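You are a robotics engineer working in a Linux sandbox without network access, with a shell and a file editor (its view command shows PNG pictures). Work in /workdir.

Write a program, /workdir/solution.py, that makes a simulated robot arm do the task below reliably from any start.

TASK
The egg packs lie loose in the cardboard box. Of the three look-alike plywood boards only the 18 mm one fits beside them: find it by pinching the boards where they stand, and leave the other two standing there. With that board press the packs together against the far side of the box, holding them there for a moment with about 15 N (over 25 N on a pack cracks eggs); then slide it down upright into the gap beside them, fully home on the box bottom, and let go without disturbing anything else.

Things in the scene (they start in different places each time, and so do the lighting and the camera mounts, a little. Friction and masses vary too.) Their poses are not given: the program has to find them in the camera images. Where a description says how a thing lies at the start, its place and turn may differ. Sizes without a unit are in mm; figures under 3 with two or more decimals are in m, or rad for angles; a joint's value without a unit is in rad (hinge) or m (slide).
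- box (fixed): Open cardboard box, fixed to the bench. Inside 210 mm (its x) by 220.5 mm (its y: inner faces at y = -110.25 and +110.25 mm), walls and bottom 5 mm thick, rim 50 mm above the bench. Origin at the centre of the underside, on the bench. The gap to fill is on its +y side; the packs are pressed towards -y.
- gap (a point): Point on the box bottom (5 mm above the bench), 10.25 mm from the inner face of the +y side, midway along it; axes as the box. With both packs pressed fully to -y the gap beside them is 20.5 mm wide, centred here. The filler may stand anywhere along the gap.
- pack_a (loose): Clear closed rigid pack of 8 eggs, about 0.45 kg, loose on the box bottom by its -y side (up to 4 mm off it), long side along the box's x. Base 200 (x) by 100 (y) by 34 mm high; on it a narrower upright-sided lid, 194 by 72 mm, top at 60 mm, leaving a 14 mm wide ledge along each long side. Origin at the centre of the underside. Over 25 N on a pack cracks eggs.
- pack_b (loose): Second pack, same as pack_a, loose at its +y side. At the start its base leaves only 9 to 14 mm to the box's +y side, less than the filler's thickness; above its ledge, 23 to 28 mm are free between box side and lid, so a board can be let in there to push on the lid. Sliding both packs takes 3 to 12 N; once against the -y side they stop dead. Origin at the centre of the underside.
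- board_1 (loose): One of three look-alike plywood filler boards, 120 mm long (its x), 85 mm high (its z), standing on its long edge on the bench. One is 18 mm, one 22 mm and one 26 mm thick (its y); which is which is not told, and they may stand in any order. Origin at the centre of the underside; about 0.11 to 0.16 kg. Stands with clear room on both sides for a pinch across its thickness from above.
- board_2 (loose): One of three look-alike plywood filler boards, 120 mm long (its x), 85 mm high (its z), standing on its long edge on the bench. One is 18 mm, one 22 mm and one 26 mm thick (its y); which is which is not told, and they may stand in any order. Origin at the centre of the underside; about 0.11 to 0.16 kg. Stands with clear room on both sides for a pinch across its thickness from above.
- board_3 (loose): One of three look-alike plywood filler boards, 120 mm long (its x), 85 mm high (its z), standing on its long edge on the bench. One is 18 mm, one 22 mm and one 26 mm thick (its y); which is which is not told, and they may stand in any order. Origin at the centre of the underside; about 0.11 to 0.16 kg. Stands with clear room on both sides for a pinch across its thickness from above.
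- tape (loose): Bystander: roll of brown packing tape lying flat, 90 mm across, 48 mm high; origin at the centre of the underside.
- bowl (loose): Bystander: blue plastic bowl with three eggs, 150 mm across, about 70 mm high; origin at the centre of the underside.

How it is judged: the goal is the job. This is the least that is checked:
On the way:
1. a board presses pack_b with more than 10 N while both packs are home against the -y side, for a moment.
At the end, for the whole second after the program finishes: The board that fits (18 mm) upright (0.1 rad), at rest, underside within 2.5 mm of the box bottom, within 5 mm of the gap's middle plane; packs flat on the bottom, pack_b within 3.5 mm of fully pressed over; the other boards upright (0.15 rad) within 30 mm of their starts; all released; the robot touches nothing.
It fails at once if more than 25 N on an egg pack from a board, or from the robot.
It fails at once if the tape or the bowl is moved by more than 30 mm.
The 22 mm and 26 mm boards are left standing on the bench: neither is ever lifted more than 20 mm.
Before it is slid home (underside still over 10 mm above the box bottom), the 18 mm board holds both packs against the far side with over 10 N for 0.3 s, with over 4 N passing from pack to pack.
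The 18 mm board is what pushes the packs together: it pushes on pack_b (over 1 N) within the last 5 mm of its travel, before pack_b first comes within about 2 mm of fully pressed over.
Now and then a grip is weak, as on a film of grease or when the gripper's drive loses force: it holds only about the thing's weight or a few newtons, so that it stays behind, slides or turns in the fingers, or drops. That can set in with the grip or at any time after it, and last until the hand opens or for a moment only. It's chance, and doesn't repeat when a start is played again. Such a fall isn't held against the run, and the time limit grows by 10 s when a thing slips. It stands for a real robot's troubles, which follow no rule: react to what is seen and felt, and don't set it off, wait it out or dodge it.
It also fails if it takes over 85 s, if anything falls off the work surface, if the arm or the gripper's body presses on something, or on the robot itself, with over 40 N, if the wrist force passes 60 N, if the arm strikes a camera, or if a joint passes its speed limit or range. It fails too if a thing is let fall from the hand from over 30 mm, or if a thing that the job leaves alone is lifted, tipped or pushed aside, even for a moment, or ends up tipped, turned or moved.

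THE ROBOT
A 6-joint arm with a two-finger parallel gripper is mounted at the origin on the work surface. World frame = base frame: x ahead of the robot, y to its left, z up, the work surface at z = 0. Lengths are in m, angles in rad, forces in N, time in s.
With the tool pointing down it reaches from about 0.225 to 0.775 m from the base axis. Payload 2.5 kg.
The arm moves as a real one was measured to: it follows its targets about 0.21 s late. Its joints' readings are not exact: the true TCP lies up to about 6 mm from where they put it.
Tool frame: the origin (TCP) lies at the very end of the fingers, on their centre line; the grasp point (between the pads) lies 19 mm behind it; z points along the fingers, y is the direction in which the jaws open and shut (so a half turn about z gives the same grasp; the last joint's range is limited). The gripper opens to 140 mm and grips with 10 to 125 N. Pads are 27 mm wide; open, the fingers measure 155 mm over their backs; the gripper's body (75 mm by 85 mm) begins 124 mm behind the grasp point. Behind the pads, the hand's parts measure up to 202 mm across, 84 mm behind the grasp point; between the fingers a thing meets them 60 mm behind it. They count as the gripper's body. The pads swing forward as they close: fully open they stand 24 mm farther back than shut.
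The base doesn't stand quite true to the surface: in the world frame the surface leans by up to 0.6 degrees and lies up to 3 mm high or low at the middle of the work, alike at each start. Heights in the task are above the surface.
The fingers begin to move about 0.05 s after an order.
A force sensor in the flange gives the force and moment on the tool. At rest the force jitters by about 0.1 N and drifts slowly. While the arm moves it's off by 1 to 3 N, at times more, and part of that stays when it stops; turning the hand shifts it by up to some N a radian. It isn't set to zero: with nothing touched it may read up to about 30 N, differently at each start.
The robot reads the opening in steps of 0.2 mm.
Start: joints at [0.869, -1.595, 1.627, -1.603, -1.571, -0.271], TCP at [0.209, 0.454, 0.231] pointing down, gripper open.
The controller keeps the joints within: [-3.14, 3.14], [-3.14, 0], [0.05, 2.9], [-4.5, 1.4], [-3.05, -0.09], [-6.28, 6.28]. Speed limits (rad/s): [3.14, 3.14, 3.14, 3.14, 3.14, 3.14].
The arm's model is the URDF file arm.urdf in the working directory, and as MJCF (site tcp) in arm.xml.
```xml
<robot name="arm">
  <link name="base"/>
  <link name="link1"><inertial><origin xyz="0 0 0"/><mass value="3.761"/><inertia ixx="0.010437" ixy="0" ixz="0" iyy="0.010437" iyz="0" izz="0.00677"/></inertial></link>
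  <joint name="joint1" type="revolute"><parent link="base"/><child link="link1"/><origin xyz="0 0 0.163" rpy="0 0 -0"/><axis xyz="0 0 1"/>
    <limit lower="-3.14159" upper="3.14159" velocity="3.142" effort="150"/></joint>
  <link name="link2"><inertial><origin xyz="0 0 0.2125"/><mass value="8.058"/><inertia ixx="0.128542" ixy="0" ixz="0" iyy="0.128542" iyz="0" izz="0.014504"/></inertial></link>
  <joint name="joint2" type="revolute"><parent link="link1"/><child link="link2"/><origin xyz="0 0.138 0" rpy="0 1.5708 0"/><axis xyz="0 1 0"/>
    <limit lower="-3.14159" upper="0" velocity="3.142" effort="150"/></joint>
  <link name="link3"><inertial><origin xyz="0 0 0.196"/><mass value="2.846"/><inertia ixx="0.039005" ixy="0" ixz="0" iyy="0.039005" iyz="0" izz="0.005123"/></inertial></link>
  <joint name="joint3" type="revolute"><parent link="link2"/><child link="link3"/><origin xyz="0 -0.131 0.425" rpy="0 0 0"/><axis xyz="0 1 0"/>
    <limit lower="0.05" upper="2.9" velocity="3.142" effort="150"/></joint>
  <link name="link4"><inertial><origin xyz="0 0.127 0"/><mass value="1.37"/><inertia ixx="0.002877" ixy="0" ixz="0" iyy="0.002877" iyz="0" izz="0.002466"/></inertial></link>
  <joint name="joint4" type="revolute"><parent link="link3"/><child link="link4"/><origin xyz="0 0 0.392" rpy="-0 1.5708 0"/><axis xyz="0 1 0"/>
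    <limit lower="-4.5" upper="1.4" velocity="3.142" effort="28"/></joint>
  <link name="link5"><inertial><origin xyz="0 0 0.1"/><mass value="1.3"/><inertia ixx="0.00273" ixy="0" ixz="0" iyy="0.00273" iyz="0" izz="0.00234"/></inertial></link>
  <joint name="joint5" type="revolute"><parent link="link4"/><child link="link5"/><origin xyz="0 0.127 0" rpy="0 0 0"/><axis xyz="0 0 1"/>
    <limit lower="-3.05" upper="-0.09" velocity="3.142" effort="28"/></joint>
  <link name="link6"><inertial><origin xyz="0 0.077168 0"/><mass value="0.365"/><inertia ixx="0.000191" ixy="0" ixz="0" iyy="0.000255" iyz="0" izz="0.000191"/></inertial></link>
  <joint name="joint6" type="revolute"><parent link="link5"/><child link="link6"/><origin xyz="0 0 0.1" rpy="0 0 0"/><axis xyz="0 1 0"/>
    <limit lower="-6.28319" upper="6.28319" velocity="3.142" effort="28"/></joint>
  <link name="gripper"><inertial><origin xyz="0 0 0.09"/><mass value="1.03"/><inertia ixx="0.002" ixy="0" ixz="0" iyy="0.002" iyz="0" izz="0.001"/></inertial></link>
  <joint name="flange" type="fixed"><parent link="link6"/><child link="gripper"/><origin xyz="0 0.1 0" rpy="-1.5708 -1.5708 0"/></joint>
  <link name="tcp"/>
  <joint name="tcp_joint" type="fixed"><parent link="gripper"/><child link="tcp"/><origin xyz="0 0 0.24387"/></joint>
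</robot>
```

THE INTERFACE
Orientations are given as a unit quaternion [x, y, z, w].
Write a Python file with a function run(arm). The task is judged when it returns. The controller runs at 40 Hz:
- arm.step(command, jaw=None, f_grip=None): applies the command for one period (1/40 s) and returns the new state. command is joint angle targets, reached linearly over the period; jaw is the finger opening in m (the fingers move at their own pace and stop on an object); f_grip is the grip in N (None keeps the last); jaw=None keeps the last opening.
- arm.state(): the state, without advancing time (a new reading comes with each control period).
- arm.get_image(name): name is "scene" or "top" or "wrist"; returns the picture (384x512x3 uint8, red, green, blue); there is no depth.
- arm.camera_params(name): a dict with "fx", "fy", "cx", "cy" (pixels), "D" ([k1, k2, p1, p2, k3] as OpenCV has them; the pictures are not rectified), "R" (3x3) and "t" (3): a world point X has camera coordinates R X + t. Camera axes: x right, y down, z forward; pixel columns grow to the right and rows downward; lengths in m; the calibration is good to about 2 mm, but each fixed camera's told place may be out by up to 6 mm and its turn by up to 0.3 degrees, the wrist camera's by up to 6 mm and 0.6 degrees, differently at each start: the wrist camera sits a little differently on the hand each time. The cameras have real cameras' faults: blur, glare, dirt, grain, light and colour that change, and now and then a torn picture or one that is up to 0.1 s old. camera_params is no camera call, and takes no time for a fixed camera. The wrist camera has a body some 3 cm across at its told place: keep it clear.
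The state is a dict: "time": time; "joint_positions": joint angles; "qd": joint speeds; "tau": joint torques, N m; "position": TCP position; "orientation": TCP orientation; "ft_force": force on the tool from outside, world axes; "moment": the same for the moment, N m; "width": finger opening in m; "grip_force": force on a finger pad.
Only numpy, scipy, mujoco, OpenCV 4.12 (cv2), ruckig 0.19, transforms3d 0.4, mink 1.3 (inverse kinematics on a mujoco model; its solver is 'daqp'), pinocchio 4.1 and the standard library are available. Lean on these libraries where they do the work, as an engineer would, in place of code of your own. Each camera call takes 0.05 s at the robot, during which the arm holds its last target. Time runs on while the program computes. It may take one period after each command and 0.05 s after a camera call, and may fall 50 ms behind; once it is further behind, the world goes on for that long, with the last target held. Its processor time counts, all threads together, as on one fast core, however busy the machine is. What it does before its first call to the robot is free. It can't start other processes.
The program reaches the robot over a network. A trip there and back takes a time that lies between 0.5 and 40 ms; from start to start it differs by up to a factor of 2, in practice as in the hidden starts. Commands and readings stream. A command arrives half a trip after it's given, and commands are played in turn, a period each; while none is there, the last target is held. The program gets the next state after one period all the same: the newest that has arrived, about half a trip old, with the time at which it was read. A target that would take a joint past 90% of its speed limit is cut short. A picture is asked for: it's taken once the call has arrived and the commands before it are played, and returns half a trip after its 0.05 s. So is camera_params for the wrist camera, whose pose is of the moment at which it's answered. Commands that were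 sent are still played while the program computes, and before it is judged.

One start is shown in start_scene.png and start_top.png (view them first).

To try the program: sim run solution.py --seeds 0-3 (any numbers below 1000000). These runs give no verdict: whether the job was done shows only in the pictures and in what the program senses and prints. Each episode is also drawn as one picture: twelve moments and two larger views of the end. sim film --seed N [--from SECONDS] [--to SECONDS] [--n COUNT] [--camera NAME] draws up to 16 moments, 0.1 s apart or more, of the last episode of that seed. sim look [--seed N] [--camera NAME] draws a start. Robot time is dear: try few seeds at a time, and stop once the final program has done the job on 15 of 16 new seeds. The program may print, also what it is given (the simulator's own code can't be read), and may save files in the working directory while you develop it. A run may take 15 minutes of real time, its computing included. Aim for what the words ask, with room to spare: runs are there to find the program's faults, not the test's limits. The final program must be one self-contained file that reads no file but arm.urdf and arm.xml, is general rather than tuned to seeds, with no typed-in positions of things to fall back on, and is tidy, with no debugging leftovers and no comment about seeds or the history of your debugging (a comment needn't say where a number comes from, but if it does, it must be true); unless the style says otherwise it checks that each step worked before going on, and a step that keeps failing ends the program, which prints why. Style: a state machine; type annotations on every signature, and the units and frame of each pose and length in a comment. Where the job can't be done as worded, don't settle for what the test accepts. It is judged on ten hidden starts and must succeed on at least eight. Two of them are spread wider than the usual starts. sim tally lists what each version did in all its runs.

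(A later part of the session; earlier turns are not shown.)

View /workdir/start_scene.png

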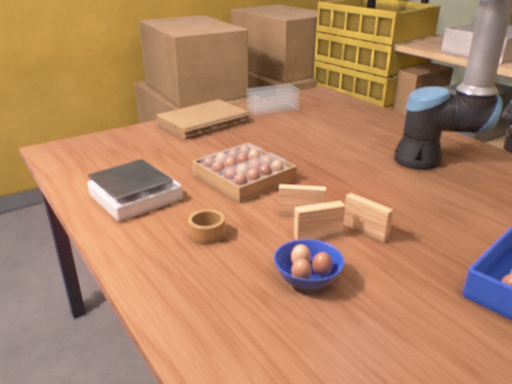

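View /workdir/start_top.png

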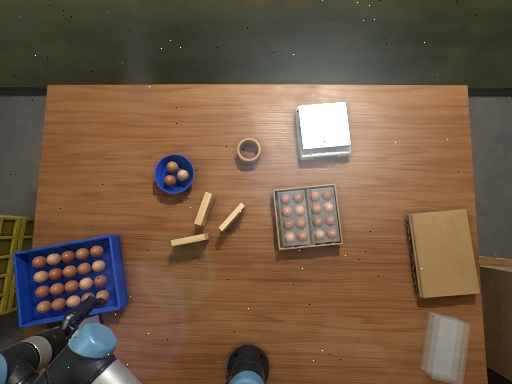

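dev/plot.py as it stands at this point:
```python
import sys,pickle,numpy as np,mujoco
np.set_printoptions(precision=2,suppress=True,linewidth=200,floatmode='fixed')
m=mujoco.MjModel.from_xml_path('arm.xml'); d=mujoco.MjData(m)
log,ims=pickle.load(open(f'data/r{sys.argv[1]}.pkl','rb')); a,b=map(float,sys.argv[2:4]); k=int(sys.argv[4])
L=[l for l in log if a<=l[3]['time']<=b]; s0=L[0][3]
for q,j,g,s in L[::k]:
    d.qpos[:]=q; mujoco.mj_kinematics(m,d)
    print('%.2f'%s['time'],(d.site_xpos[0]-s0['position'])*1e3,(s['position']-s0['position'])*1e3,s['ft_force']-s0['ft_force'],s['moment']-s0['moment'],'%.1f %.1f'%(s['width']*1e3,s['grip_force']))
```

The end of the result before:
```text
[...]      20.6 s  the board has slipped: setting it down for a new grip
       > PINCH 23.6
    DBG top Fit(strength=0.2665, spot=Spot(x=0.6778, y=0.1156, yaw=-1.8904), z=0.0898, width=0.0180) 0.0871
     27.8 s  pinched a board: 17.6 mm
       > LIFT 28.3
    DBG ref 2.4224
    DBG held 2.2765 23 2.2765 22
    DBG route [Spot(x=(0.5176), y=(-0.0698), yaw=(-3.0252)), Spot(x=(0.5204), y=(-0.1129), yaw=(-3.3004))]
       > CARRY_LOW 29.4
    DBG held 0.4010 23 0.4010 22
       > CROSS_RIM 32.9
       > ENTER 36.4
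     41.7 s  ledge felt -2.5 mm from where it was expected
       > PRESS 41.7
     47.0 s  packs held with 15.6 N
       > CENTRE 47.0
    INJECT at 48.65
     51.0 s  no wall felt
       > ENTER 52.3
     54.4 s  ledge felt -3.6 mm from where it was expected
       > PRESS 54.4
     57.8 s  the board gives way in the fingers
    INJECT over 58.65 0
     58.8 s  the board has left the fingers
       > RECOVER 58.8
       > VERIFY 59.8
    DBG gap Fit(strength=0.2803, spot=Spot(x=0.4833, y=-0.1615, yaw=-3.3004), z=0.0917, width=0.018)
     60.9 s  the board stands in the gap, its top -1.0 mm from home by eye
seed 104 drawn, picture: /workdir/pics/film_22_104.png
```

```bash
cd /workdir; python dev/plot.py 101 24.8 28.2 2; echo; python dev/plot.py 104 19 23 4; sim tally | tail -3
```

```text
24.81 [-0.10  0.03 -0.09] [0.00 0.00 0.00] [0.00 0.00 0.00] [0.00 0.00 0.00] 17.6 10.5
24.86 [-0.10  0.03 -0.09] [-0.04  0.03 -0.02] [-0.07  0.39  0.10] [ 0.07  0.14 -0.01] 17.6 10.6
24.91 [-0.10  0.03 -0.09] [-0.05  0.04 -0.02] [0.11 0.52 0.04] [ 0.07  0.14 -0.00] 17.6 10.6
24.96 [-0.10  0.03 -0.09] [-0.07  0.04 -0.04] [-0.30  0.24  0.15] [ 0.08  0.14 -0.00] 17.6 10.6
25.01 [-0.10  0.03 -0.09] [-0.06  0.04 -0.03] [-0.23  0.52 -0.20] [0.07 0.14 0.00] 17.3 14.9
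25.06 [-0.10  0.03 -0.09] [-0.06  0.03 -0.03] [-0.12  0.67  0.07] [0.07 0.15 0.01] 17.3 14.9
25.11 [-0.10  0.03 -0.09] [-0.06  0.03 -0.03] [0.23 0.63 0.05] [0.07 0.14 0.00] 17.3 14.9
25.16 [-0.10  0.03 -0.09] [-0.05  0.04 -0.01] [0.01 0.49 0.09] [ 0.07  0.14 -0.01] 17.3 14.9
25.21 [-0.10  0.03 -0.09] [-0.06  0.04 -0.03] [ 0.08  0.35 -0.02] [ 0.07  0.14 -0.00] 17.3 14.9
25.26 [-0.10  0.03 -0.09] [-0.05  0.04 -0.02] [-0.01  0.65  0.04] [ 0.07  0.14 -0.01] 17.3 14.9
25.31 [-0.10  0.03 -0.09] [-0.05  0.04 -0.02] [0.01 0.69 0.10] [ 0.07  0.14 -0.01] 17.3 14.9
25.36 [-0.10  0.03 -0.09] [-0.06  0.03 -0.04] [-0.25  0.15  0.36] [ 0.07  0.14 -0.00] 17.3 14.9
25.41 [-0.10  0.03 -0.09] [-0.06  0.04 -0.03] [-0.11  0.45 -0.01] [ 0.07  0.13 -0.00] 17.3 14.9
25.72 [-0.10  0.03 -0.07] [-0.06  0.04 -0.03] [ 0.11  0.41 -0.06] [ 0.07  0.14 -0.00] 17.3 14.9
25.77 [-0.10  0.03  0.47] [-0.05  0.04 -0.02] [0.02 0.20 0.15] [ 0.07  0.15 -0.01] 17.3 14.9
25.82 [-0.10  0.03  2.35] [-0.05  0.04 -0.01] [ 0.10  0.52 -0.37] [ 0.08  0.09 -0.01] 17.3 14.9
25.87 [-0.10  0.03  5.15] [-0.15  0.03  0.03] [ 0.10  0.25 -1.87] [0.06 0.08 0.02] 17.3 14.7
25.92 [-0.10  0.03  7.86] [-0.24  0.01  0.41] [ 0.38  0.41 -2.15] [0.06 0.08 0.01] 17.3 14.7
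25.97 [-0.10  0.03  9.51] [-0.28  0.01  1.40] [ 0.33  0.46 -2.77] [0.08 0.06 0.01] 17.3 14.7
26.02 [-0.10  0.03  9.90] [-0.25 -0.00  2.95] [ 0.55  0.33 -2.71] [0.08 0.07 0.01] 17.3 14.7
26.07 [-0.10  0.03  9.91] [-0.19  0.02  4.72] [ 0.34  0.58 -2.62] [0.08 0.07 0.00] 17.3 14.7
26.12 [-0.10  0.03  9.91] [-0.13  0.03  6.31] [ 0.39  0.20 -2.33] [0.08 0.06 0.01] 17.3 14.7
26.17 [-0.10  0.03  9.91] [-0.11  0.02  7.51] [ 0.12  0.01 -2.29] [0.09 0.05 0.01] 17.3 14.7
26.22 [-0.10  0.03  9.91] [-0.11  0.03  8.34] [-0.06  0.25 -2.65] [0.08 0.04 0.00] 17.3 14.7
26.27 [-0.10  0.03  9.91] [-0.11  0.03  8.89] [-0.42 -0.34 -2.92] [0.10 0.05 0.00] 17.3 14.7
26.32 [-0.10  0.03  9.91] [-0.14  0.03  9.24] [ 0.01  0.44 -2.96] [0.10 0.05 0.00] 17.3 14.7
26.37 [-0.10  0.03  9.91] [-0.14  0.02  9.46] [ 0.15  0.19 -2.52] [0.10 0.05 0.01] 17.3 14.7
26.42 [-0.10  0.03  9.91] [-0.16  0.01  9.60] [-0.13  0.64 -2.37] [0.09 0.05 0.00] 17.3 14.7
26.47 [-0.10  0.03  9.91] [-0.15  0.02  9.69] [ 0.28 -0.02 -2.28] [ 0.10  0.04 -0.00] 17.3 14.7
26.52 [-0.10  0.03  9.91] [-0.16  0.02  9.75] [ 0.16  0.01 -2.54] [0.09 0.05 0.01] 17.3 14.7
26.57 [-0.10  0.03  9.91] [-0.17  0.02  9.78] [ 0.04  0.35 -2.59] [0.09 0.04 0.01] 17.3 14.7
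26.62 [-0.10  0.03  9.91] [-0.17  0.01  9.81] [ 0.01  0.30 -2.77] [0.10 0.05 0.01] 17.3 14.7
26.67 [-0.10  0.03  9.91] [-0.17  0.02  9.82] [ 0.42  0.41 -2.64] [0.11 0.05 0.01] 17.3 14.7
26.72 [-0.10  0.03  9.90] [-0.18  0.03  9.83] [ 0.16  0.36 -2.64] [0.10 0.05 0.01] 17.3 14.7
26.77 [-0.10  0.03  9.83] [-0.17  0.02  9.84] [ 0.40  0.52 -2.91] [0.08 0.05 0.00] 17.3 14.7
26.82 [-0.10  0.03  9.65] [-0.18  0.02  9.83] [ 0.06  0.38 -2.49] [0.10 0.05 0.02] 17.3 14.7
26.87 [-0.10  0.03  9.35] [-0.17  0.02  9.83] [ 0.20  0.16 -2.41] [0.09 0.05 0.01] 17.3 14.7
26.92 [-0.10  0.03  8.93] [-0.17  0.02  9.77] [ 0.08  0.35 -2.40] [0.09 0.05 0.01] 17.3 14.7
26.97 [-0.10  0.03  8.40] [-0.17  0.02  9.66] [ 0.03  0.19 -2.22] [0.08 0.05 0.01] 17.3 14.7
27.02 [-0.10  0.03  7.81] [-0.16  0.02  9.48] [ 0.39  0.09 -2.50] [0.09 0.06 0.02] 17.3 14.7
27.07 [-0.10  0.03  7.21] [-0.16  0.02  9.20] [ 0.41  0.72 -2.62] [0.09 0.05 0.00] 17.3 14.7
27.12 [-0.10  0.03  6.61] [-0.17  0.02  8.83] [ 0.16  0.63 -2.46] [0.09 0.05 0.00] 17.3 14.7
27.17 [-0.10  0.03  6.01] [-0.16  0.02  8.39] [-0.20  0.74 -2.48] [0.09 0.06 0.00] 17.3 14.7
27.22 [-0.10  0.03  5.41] [-0.16  0.02  7.90] [ 0.28  0.52 -2.30] [0.07 0.08 0.00] 17.3 14.7
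27.27 [-0.10  0.03  4.81] [-0.18  0.02  7.35] [ 0.61  0.69 -1.75] [0.07 0.08 0.02] 17.3 14.7
27.32 [-0.10  0.03  4.21] [-0.17  0.02  6.80] [ 0.35  0.75 -2.07] [0.07 0.08 0.01] 17.3 14.7
27.37 [-0.10  0.03  3.61] [-0.18  0.02  6.22] [ 0.30  0.30 -2.20] [0.08 0.08 0.01] 17.3 14.7
27.42 [-0.10  0.03  3.01] [-0.17  0.02  5.64] [ 0.76  0.37 -2.37] [0.08 0.07 0.00] 17.3 14.7
27.47 [-0.10  0.03  2.41] [-0.17  0.02  5.05] [ 0.51  0.46 -2.34] [0.08 0.07 0.00] 17.3 14.7
27.52 [-0.10  0.03  1.81] [-0.18  0.02  4.45] [ 0.20 -0.08 -2.23] [0.09 0.06 0.00] 17.3 14.7
27.57 [-0.10  0.03  1.23] [-0.18  0.02  3.86] [ 0.21  0.30 -2.19] [0.08 0.06 0.00] 17.3 14.7
27.62 [-0.10  0.03  0.74] [-0.18  0.02  3.26] [ 0.08  0.55 -1.91] [ 0.08  0.06 -0.00] 17.3 14.7
27.67 [-0.10  0.03  0.36] [-0.18  0.02  2.67] [-0.09  0.36 -2.45] [0.09 0.06 0.01] 17.3 14.7
27.72 [-0.10  0.03  0.10] [-0.17  0.01  2.10] [-0.37  0.19 -2.44] [0.07 0.07 0.01] 17.3 14.7
27.77 [-0.10  0.03 -0.04] [-0.18  0.02  1.56] [ 0.29  0.06 -1.59] [0.08 0.07 0.02] 17.3 14.7
27.82 [-0.10  0.03 -0.09] [-0.18  0.02  1.09] [ 0.40  0.20 -1.98] [0.08 0.09 0.02] 17.3 14.7
27.87 [-0.10  0.03 -0.09] [-0.20  0.02  0.70] [ 0.41  0.01 -1.80] [0.08 0.07 0.01] 17.3 14.7
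27.92 [-0.10  0.03 -0.09] [-0.19  0.02  0.43] [ 0.22  0.17 -1.85] [0.07 0.06 0.00] 17.3 14.7
27.97 [-0.10  0.03 -0.09] [-0.19  0.02  0.22] [ 0.29  0.56 -2.61] [0.08 0.07 0.01] 17.3 14.7
28.02 [-0.10  0.03 -0.09] [-0.20  0.02  0.08] [ 0.44  0.32 -2.08] [0.08 0.07 0.01] 17.3 14.7
28.07 [-0.10  0.03 -0.09] [-0.18  0.01 -0.00] [-0.48  0.05 -0.80] [0.03 0.19 0.01] 17.3 14.9
28.12 [-0.10  0.03 -0.09] [-0.16  0.02 -0.02] [-0.23 -0.17 -0.57] [0.04 0.24 0.02] 17.3 14.9
28.17 [-0.10  0.03 -0.09] [-0.13  0.01 -0.02] [-0.32 -0.02 -0.17] [0.01 0.27 0.02] 17.3 14.9

19.00 [ 6.57 -5.84  0.09] [0.00 0.00 0.00] [0.00 0.00 0.00] [0.00 0.00 0.00] 15.9 58.4
19.10 [ 14.53 -12.99   0.09] [ 2.11 -1.88  0.02] [-1.49 -0.16  0.43] [ 0.02  0.01 -0.00] 15.9 58.4
19.20 [ 23.07 -20.65   0.09] [ 6.75 -5.97  0.04] [ 0.20 -0.09  1.35] [0.02 0.02 0.00] 15.9 58.4
19.30 [ 31.60 -28.32   0.09] [ 13.53 -11.94   0.11] [ 0.20 -0.31  2.64] [0.01 0.00 0.01] 18.5 0.1
19.40 [ 40.14 -35.98   0.09] [ 21.28 -18.85   0.08] [-1.25 -0.43  1.85] [0.04 0.04 0.01] 18.5 0.2
19.50 [ 48.68 -43.64   0.09] [ 29.53 -26.21   0.14] [-1.56 -0.81  2.35] [0.09 0.07 0.02] 18.5 0.2
19.60 [ 57.21 -51.30   0.09] [ 37.95 -33.75   0.14] [-0.67  1.00  1.57] [0.10 0.07 0.02] 18.5 0.2
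19.70 [ 65.75 -58.96   0.09] [ 46.46 -41.37   0.16] [-1.32 -0.00  3.06] [0.11 0.08 0.02] 18.5 0.3
19.80 [ 74.28 -66.62   0.09] [ 54.98 -49.02   0.17] [-1.70  0.55  2.96] [0.13 0.06 0.03] 18.5 0.3
19.90 [ 82.82 -74.28   0.09] [ 63.51 -56.67   0.17] [-1.82  0.97  2.02] [0.14 0.06 0.03] 18.5 0.3
20.00 [ 91.35 -81.94   0.09] [ 72.05 -64.32   0.18] [-2.39  1.87  1.57] [0.14 0.07 0.03] 18.5 0.3
20.10 [ 99.76 -89.49   0.09] [ 80.59 -72.00   0.19] [-2.27  0.84  2.39] [0.15 0.05 0.04] 18.5 0.3
20.20 [106.22 -95.29   0.09] [ 89.10 -79.64   0.18] [-0.56  1.35  2.54] [0.16 0.03 0.02] 18.5 0.3
20.30 [109.31 -98.06   0.09] [ 97.06 -86.81   0.18] [-1.76  2.54  2.14] [0.15 0.01 0.02] 18.5 0.4
20.40 [109.72 -98.43   0.09] [103.46 -92.34   0.55] [-3.04  4.19  8.03] [0.70 0.46 0.05] 15.4 60.8
20.50 [109.72 -98.43   0.09] [107.10 -95.66   0.57] [-2.37  3.18  7.54] [0.50 0.24 0.05] 15.4 60.6
20.60 [109.71 -98.45   0.09] [108.77 -97.17   0.57] [-3.06  3.10  6.71] [0.53 0.26 0.05] 15.4 60.6
20.70 [109.71 -98.45   0.09] [109.49 -97.80   0.58] [-3.25  2.99  7.10] [0.54 0.24 0.05] 15.4 60.6
20.80 [109.71 -98.45   0.09] [109.76 -98.06   0.60] [-3.09  3.25  6.29] [0.55 0.24 0.04] 15.4 60.6
20.90 [109.71 -98.45   0.09] [109.86 -98.15   0.59] [-3.08  2.96  6.45] [0.55 0.25 0.05] 15.4 60.6
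21.00 [109.71 -98.45   0.09] [109.91 -98.20   0.61] [-3.06  3.28  6.63] [0.55 0.25 0.05] 15.4 60.6
21.10 [109.71 -98.45   0.09] [109.92 -98.21   0.61] [-3.07  3.35  6.93] [0.56 0.27 0.05] 15.4 60.5
21.20 [109.71 -98.45   0.09] [109.91 -98.21   0.60] [-3.38  3.00  6.42] [0.56 0.27 0.05] 15.4 60.5
21.30 [109.71 -98.45   0.09] [109.93 -98.22   0.60] [-2.89  3.30  6.96] [0.57 0.27 0.05] 15.4 60.5
21.40 [109.71 -98.45   0.09] [109.93 -98.21   0.60] [-3.21  3.43  6.81] [0.56 0.29 0.05] 15.4 60.5
21.50 [109.71 -98.45   0.09] [109.93 -98.21   0.60] [-3.10  3.53  6.43] [0.56 0.28 0.06] 15.4 60.5
21.60 [109.71 -98.45   0.09] [109.94 -98.21   0.60] [-3.00  3.01  6.82] [0.56 0.27 0.05] 15.4 60.5
21.70 [109.71 -98.45   0.09] [109.93 -98.21   0.60] [-2.96  3.50  6.78] [0.55 0.27 0.05] 15.4 60.5
21.80 [109.71 -98.45   0.09] [109.93 -98.21   0.60] [-2.94  3.46  6.99] [0.57 0.27 0.05] 15.4 60.5
21.90 [109.71 -98.45  -0.06] [109.93 -98.21   0.59] [-2.84  3.10  6.78] [0.56 0.27 0.06] 15.4 60.5
22.00 [109.71 -98.45  -0.66] [109.93 -98.22   0.58] [-3.26  3.49  7.62] [0.56 0.39 0.03] 15.4 60.6
22.10 [109.71 -98.45  -1.71] [109.98 -98.22   0.53] [-4.58  3.09 10.97] [0.54 0.85 0.03] 15.4 61.0
22.20 [109.71 -98.45   1.22] [110.09 -98.24   0.44] [-7.32  2.77 18.21] [0.50 1.86 0.04] 15.4 61.6
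22.30 [109.71 -98.45   1.22] [109.93 -98.21   0.61] [-3.05  3.64  6.18] [0.56 0.35 0.03] 15.4 60.5
22.40 [109.71 -98.45   1.22] [109.79 -98.36   0.73] [-2.06  2.64  1.86] [ 0.18 -0.14  0.00] 15.4 60.1
22.50 [109.71 -98.45   1.22] [109.67 -98.44   0.88] [-1.94  2.08  0.81] [ 0.07 -0.07  0.00] 15.4 60.0
22.60 [109.71 -98.45   1.22] [109.64 -98.45   0.99] [-2.27  2.82  0.94] [ 0.07 -0.06  0.00] 15.4 60.0
22.70 [109.71 -98.45   1.22] [109.70 -98.45   1.13] [-1.93  2.42  2.20] [ 0.08 -0.06  0.00] 31.5 0.0
22.80 [109.71 -98.45   1.22] [109.71 -98.45   1.20] [-2.12  2.38  2.16] [ 0.07 -0.06  0.00] 45.9 0.0
22.90 [109.71 -98.45   1.78] [109.71 -98.45   1.21] [-1.87  1.97  2.31] [ 0.08 -0.06 -0.00] 46.1 0.0
23.00 [109.71 -98.45   7.80] [109.68 -98.45   1.32] [-1.95  2.09  2.40] [ 0.07 -0.05 -0.01] 46.1 0.0
version 6, dev/_run.py: 1 runs, on seeds 101; peak wrist force 16 N, highest fall 0 mm, largest shift of a thing to be left alone 0 mm
version 7, dev/_run.py: 1 runs, on seeds 104; peak wrist force 16 N, highest fall 16 mm, largest shift of a thing to be left alone 0 mm
The program as it stands hasn't run.
```

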